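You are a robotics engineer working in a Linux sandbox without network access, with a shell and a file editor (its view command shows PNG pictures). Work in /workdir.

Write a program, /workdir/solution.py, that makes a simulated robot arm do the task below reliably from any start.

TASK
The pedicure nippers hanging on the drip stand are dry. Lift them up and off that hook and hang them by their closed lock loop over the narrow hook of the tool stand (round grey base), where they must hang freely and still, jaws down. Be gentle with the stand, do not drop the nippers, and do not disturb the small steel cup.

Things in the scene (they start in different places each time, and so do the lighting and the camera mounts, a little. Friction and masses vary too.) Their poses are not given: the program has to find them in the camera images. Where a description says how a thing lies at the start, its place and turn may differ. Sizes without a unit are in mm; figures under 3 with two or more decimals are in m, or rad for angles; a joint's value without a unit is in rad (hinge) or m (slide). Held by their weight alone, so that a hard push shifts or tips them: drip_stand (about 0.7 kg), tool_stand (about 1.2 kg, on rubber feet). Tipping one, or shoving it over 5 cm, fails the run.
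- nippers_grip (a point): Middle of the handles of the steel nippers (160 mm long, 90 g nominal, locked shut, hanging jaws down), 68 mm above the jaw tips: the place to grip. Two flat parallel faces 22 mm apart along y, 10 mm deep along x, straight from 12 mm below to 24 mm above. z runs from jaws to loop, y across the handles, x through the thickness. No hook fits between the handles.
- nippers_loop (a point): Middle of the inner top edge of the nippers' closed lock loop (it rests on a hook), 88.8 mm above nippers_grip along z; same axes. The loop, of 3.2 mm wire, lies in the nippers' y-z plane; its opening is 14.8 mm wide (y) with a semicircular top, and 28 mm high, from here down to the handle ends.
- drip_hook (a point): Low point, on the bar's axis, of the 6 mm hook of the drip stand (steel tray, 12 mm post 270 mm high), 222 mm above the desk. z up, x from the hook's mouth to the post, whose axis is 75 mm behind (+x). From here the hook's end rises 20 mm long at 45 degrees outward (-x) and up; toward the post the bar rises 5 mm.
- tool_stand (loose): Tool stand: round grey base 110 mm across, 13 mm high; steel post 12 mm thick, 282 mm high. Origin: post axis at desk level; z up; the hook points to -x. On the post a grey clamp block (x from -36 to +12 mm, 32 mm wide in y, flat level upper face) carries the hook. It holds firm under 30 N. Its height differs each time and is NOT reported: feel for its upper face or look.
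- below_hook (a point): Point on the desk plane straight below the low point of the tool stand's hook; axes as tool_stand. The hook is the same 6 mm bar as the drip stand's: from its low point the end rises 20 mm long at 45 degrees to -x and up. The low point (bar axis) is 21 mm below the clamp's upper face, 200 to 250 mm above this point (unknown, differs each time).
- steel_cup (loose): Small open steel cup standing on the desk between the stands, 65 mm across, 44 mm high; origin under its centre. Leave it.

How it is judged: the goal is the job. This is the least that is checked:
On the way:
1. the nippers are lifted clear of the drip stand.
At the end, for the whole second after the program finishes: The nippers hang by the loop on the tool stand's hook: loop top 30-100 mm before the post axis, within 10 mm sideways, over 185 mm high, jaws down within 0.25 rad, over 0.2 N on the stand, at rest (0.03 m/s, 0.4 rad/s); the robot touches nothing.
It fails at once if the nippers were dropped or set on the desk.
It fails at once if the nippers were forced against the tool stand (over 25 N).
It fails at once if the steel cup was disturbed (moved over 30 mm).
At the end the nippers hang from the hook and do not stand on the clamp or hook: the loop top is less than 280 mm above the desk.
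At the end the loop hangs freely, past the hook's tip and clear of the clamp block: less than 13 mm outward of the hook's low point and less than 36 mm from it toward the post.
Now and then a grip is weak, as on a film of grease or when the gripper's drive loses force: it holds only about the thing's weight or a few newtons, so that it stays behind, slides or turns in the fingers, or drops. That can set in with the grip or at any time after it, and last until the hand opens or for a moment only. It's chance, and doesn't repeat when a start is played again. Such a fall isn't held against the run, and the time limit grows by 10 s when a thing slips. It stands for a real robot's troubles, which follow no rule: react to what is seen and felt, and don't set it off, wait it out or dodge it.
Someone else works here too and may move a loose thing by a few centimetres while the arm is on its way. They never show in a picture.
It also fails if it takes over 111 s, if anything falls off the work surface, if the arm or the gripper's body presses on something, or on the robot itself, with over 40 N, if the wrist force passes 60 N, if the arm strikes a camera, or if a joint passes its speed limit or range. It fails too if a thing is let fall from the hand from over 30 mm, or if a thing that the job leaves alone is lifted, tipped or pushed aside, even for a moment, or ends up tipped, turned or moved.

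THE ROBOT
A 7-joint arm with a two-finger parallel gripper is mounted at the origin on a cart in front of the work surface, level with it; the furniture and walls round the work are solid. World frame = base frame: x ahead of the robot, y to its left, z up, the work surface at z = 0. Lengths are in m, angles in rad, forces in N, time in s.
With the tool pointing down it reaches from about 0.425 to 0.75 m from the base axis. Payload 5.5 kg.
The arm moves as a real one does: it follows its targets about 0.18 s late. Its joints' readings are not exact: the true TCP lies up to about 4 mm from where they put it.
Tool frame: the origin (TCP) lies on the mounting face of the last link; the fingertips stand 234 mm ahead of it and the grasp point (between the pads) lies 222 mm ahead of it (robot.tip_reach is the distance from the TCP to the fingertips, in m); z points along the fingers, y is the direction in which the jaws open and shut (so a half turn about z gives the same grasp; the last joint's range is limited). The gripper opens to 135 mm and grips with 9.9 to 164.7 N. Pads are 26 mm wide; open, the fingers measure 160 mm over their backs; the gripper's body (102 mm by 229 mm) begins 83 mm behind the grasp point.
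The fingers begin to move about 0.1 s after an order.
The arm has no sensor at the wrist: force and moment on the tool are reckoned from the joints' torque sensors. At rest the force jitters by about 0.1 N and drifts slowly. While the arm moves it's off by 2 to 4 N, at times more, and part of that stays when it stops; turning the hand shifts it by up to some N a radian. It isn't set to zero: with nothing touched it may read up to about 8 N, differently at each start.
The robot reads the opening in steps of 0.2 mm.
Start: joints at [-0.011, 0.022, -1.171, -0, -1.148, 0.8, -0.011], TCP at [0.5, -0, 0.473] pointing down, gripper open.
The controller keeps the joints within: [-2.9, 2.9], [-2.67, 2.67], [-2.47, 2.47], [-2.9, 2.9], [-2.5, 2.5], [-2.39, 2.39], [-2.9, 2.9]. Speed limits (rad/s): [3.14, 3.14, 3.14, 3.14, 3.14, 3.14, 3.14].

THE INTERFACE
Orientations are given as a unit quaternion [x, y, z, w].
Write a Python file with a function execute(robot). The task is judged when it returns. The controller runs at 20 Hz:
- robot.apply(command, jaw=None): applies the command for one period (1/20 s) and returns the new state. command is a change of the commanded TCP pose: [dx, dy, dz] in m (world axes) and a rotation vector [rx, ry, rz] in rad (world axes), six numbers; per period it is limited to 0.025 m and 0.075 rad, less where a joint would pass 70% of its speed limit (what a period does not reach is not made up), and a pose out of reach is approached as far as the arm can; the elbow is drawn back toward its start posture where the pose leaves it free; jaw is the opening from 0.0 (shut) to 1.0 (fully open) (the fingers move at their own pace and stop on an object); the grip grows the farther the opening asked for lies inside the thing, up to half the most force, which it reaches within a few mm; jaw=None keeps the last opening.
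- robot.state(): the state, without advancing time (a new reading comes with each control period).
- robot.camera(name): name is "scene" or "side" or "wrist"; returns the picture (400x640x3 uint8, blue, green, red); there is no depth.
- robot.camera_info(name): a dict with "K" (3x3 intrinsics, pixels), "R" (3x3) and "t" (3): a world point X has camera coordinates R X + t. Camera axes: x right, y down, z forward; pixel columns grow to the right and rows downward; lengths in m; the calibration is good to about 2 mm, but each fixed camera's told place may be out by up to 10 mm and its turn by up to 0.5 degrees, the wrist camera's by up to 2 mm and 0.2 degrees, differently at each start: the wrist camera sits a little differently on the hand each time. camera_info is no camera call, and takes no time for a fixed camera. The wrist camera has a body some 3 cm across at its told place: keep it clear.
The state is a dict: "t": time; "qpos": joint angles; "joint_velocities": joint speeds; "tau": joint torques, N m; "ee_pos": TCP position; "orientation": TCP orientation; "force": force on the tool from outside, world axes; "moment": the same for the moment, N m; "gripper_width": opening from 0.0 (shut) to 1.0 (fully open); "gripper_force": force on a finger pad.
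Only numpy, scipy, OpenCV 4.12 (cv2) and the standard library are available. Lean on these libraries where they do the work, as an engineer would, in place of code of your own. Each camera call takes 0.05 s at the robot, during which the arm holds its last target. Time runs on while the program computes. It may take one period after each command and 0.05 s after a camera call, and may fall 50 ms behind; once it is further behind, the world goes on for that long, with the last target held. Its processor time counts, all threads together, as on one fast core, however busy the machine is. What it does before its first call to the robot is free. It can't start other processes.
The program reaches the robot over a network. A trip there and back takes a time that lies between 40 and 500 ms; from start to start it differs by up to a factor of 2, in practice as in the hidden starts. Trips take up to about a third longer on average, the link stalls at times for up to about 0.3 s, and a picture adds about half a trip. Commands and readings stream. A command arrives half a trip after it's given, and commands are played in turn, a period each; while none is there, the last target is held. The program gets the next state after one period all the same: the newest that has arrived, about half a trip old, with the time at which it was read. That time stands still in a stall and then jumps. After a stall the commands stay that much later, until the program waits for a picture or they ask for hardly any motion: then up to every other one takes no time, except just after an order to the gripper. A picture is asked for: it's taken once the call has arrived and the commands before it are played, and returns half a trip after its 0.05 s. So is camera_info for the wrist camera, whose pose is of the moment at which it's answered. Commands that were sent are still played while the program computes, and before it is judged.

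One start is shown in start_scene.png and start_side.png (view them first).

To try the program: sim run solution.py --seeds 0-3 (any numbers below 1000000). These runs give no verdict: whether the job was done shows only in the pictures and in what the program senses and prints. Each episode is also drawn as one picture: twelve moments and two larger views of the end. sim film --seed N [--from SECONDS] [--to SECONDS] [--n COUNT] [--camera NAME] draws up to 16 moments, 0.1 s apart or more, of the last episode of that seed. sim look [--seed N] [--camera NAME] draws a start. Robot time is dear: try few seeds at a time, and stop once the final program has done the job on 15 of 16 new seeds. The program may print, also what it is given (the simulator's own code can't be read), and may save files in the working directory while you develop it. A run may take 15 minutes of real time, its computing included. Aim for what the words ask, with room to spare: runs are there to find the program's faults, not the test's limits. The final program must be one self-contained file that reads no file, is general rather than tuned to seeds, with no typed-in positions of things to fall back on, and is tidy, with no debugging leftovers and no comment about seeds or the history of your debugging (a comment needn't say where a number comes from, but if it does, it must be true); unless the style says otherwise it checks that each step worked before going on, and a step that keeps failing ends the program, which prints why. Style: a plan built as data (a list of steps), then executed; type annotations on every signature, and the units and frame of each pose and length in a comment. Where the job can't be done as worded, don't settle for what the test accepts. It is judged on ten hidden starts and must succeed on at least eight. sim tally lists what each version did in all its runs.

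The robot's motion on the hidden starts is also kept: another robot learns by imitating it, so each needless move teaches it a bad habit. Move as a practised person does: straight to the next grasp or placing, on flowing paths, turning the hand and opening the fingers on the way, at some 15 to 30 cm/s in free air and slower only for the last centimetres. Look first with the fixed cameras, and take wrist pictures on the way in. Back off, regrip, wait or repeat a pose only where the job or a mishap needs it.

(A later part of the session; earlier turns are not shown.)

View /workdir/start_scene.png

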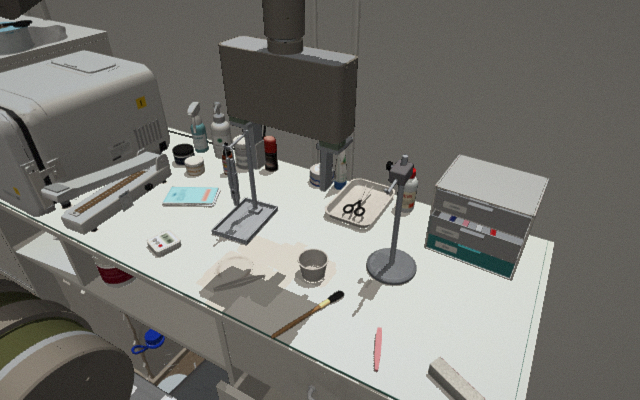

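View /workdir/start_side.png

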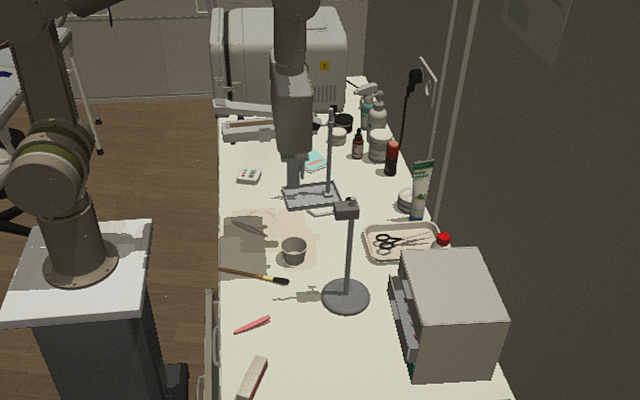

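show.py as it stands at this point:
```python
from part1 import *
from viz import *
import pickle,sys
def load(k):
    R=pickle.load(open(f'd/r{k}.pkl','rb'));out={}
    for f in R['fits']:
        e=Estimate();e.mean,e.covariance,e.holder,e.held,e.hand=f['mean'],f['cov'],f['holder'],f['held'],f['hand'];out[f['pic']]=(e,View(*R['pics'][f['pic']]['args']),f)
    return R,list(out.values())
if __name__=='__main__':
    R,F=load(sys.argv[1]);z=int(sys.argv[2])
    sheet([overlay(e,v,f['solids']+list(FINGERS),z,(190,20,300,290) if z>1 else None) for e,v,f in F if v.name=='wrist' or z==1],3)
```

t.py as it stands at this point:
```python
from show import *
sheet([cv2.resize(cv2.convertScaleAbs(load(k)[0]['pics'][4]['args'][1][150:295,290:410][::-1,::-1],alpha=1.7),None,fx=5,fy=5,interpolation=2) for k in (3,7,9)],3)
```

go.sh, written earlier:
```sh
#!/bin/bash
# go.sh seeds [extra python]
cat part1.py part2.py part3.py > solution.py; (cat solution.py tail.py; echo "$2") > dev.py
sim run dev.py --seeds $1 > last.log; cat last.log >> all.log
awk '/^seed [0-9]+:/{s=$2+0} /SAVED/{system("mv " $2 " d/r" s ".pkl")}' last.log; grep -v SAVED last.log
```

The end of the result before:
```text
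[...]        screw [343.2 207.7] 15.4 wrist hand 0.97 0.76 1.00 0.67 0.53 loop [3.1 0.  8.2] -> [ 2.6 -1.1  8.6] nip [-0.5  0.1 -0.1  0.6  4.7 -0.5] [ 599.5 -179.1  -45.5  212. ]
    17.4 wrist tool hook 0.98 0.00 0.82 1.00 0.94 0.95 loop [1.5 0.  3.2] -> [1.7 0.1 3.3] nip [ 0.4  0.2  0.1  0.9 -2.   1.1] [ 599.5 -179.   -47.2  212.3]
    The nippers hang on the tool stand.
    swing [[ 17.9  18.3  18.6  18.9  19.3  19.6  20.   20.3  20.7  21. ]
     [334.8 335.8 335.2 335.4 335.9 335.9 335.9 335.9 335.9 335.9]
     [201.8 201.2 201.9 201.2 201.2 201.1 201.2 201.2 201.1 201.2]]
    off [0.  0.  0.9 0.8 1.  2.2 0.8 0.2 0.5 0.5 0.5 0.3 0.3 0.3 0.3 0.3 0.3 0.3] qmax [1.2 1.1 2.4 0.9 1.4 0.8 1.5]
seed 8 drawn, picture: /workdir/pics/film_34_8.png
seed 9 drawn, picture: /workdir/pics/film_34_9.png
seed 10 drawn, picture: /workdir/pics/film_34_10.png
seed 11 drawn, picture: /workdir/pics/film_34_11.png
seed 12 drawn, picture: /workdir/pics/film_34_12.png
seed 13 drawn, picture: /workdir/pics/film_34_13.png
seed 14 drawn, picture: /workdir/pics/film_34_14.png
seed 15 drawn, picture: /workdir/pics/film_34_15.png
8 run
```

```bash
cd /workdir; cat >> tail.py <<'E'
def loosen(pics,wait,n,mm):
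    c=[0]
    def f(s,jaw):
        if len(REC['pics'])>=pics and jaw<.1 and JOB[0].screw is not None:
            c[0]+=1
            if wait<c[0]<=wait+n: return mm/135
        return jaw
    return f
E
./go.sh 16-17 "FAULT=loosen(4,28,8,34)" | cut -c1-220;  ./go.sh 12 "FAULT=loosen(4,24,3,22.4)" | cut -c1-220
cat > t.py <<'E'
from show import *
sheet([p['args'][1] for k in sys.argv[1:] for p in load(k)[0]['pics'][-3:]],3)
E
python3 t.py 16 17 12
```

View /workdir/v.png

```text
seed 16: ran (13.31 s, 0.46 s of it while the program computed)
  peaks (forces smoothed over 0.04 s; joint_speed as a share of its limit): {'wrist_N': 2.03, 'joint_speed': 0.34}
  printed:
    3.9 wrist drip hook 0.95 0.00 0.69 1.00 0.96 0.93 loop [1.5 0.  3.2] -> [2.1 0.1 3.3] nip [ 1.3  0.   0.1 -1.1 -7.1  0.1] [609.8  71.7  90.  208. ]
       screw [345.6 209.6] 7.5 wrist hand 0.85 0.00 0.79 1.00 0.75 0.71 loop [-2.9 -0.1 15.7] -> [-1.9 -0.3 15.5] nip [ 0.8 -0.1 -0.7 -0.2 -7.2 -0.2] [609.6  71.7  90.  208. ]
    Step 'sight hook' failed: the nippers slipped out of the hand.
    The nippers hang on the tool stand.
    WEAK 9.5-10.2 n=15 F=0.0
    off [0.  0.  0.8 0.8 1.  1.3 1.3 1.3] qmax [1.2 1.  2.2 0.8 1.4 0.8 1.4]
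seed 17: ran (12.79 s, 0.46 s of it while the program computed)
  peaks (forces smoothed over 0.04 s; joint_speed as a share of its limit): {'wrist_N': 2.05, 'joint_speed': 0.51}
  printed:
    3.4 wrist drip hook 0.94 0.00 0.86 1.00 0.96 0.89 loop [ 1.5 -0.   3.2] -> [2.4 0.  3.3] nip [  1.9   0.    0.1   0.3 -11.1 -23.7] [ 562.7 -145.3   60.   232. ]
       screw [345.8 206.9] 6.8 wrist hand 0.82 0.00 0.85 1.00 0.78 0.92 loop [-2.8  0.  15.8] -> [-1.5 -0.3 15.9] nip [ 0.6 -0.2 -0.1 -0.4 -4.6 -0.3] [ 562.2 -145.1   60.   232. ]
    Step 'sight hook' failed: the nippers slipped out of the hand.
    The nippers hang on the tool stand.
    WEAK 8.7-9.8 n=25 F=0.0
    off [0.  0.  0.6 0.8 0.8 0.7 0.8 0.8] qmax [1.  1.2 2.3 0.8 1.4 0.8 1.2]
seed 16 drawn, picture: /workdir/pics/film_36_16.png
seed 17 drawn, picture: /workdir/pics/film_36_17.png
2 run
seed 12: ran (20.02 s, 0.93 s of it while the program computed)
  peaks (forces smoothed over 0.04 s; joint_speed as a share of its limit): {'wrist_N': 4.5, 'joint_speed': 0.51}
  printed:
    3.7 wrist drip hook 0.99 0.00 0.71 1.00 0.92 0.97 loop [1.5 0.  3.2] -> [1.3 0.1 3.2] nip [-0.5 -0.1 -0.  -1.9  3.4 -9.3] [ 586.4  155.7 -150.   248. ]
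       screw [345.7 205.8] 7.3 wrist hand 0.96 0.00 0.75 1.00 0.76 0.80 loop [-2.8 -0.1 15.7] -> [-2.4 -0.  15.4] nip [ 0.6 -0.1 -1.4 -0.5 -5.6 -0.1] [ 587.   155.6 -150.   248. ]
       screw [345.9 203.3]    screw [345.9 203.3] 11.2 wrist hand 0.92 0.96 1.00 0.61 0.90 loop [ -17.3 -102.9  124. ] -> [ -12.9 -104.1  123.5] nip [  1.3  -0.   -0.7   1.3 -15.8  -0.3] [ 592.1  157.3 -150.   248. ]
    11.2 wrist hand 1.00 0.81 0.96 1.00 0.59 0.87 loop [ -16.  -101.4  125.5] -> [ -16.4 -100.8  124.4] nip [  1.8  -0.   -0.9   1.7 -16.   -0.7] [ 591.9  157.5 -111.2  246.7]
       screw [345.9 203.2] 13.9 wrist hand 1.00 0.88 1.00 0.59 0.77 loop [-30.3   2.   42.9] -> [-28.1   1.8  42. ] nip [  2.1  -0.   -1.    2.  -15.5  -1. ] [ 592.5  157.8 -111.1  246.8]
       screw [345.9 203.2] 16.2 wrist hand 0.95 0.83 1.00 0.71 0.79 loop [3.1 0.1 8.3] -> [4.2 0.7 8.2] nip [  2.4  -0.   -1.1   2.4 -15.   -1.2] [ 592.   157.2 -111.2  246.8]
    18.5 wrist tool hook 1.00 0.00 0.68 1.00 0.93 0.89 loop [1.5 0.  3.2] -> [ 3.2 -0.1  3.4] nip [  3.3  -0.5   0.2  -4.8 -18.6   8.1] [ 592.5  156.9 -109.   247.4]
    The nippers hang on the tool stand.
    WEAK 9.0-9.2 n=3 F=2.3
    off [0.  0.  0.6 0.8 0.8 0.8 2.1 0.8 0.3] qmax [1.2 1.1 2.3 0.8 1.4 0.8 1.3]
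seed 12 drawn, picture: /workdir/pics/film_37_12.png
1 run
```

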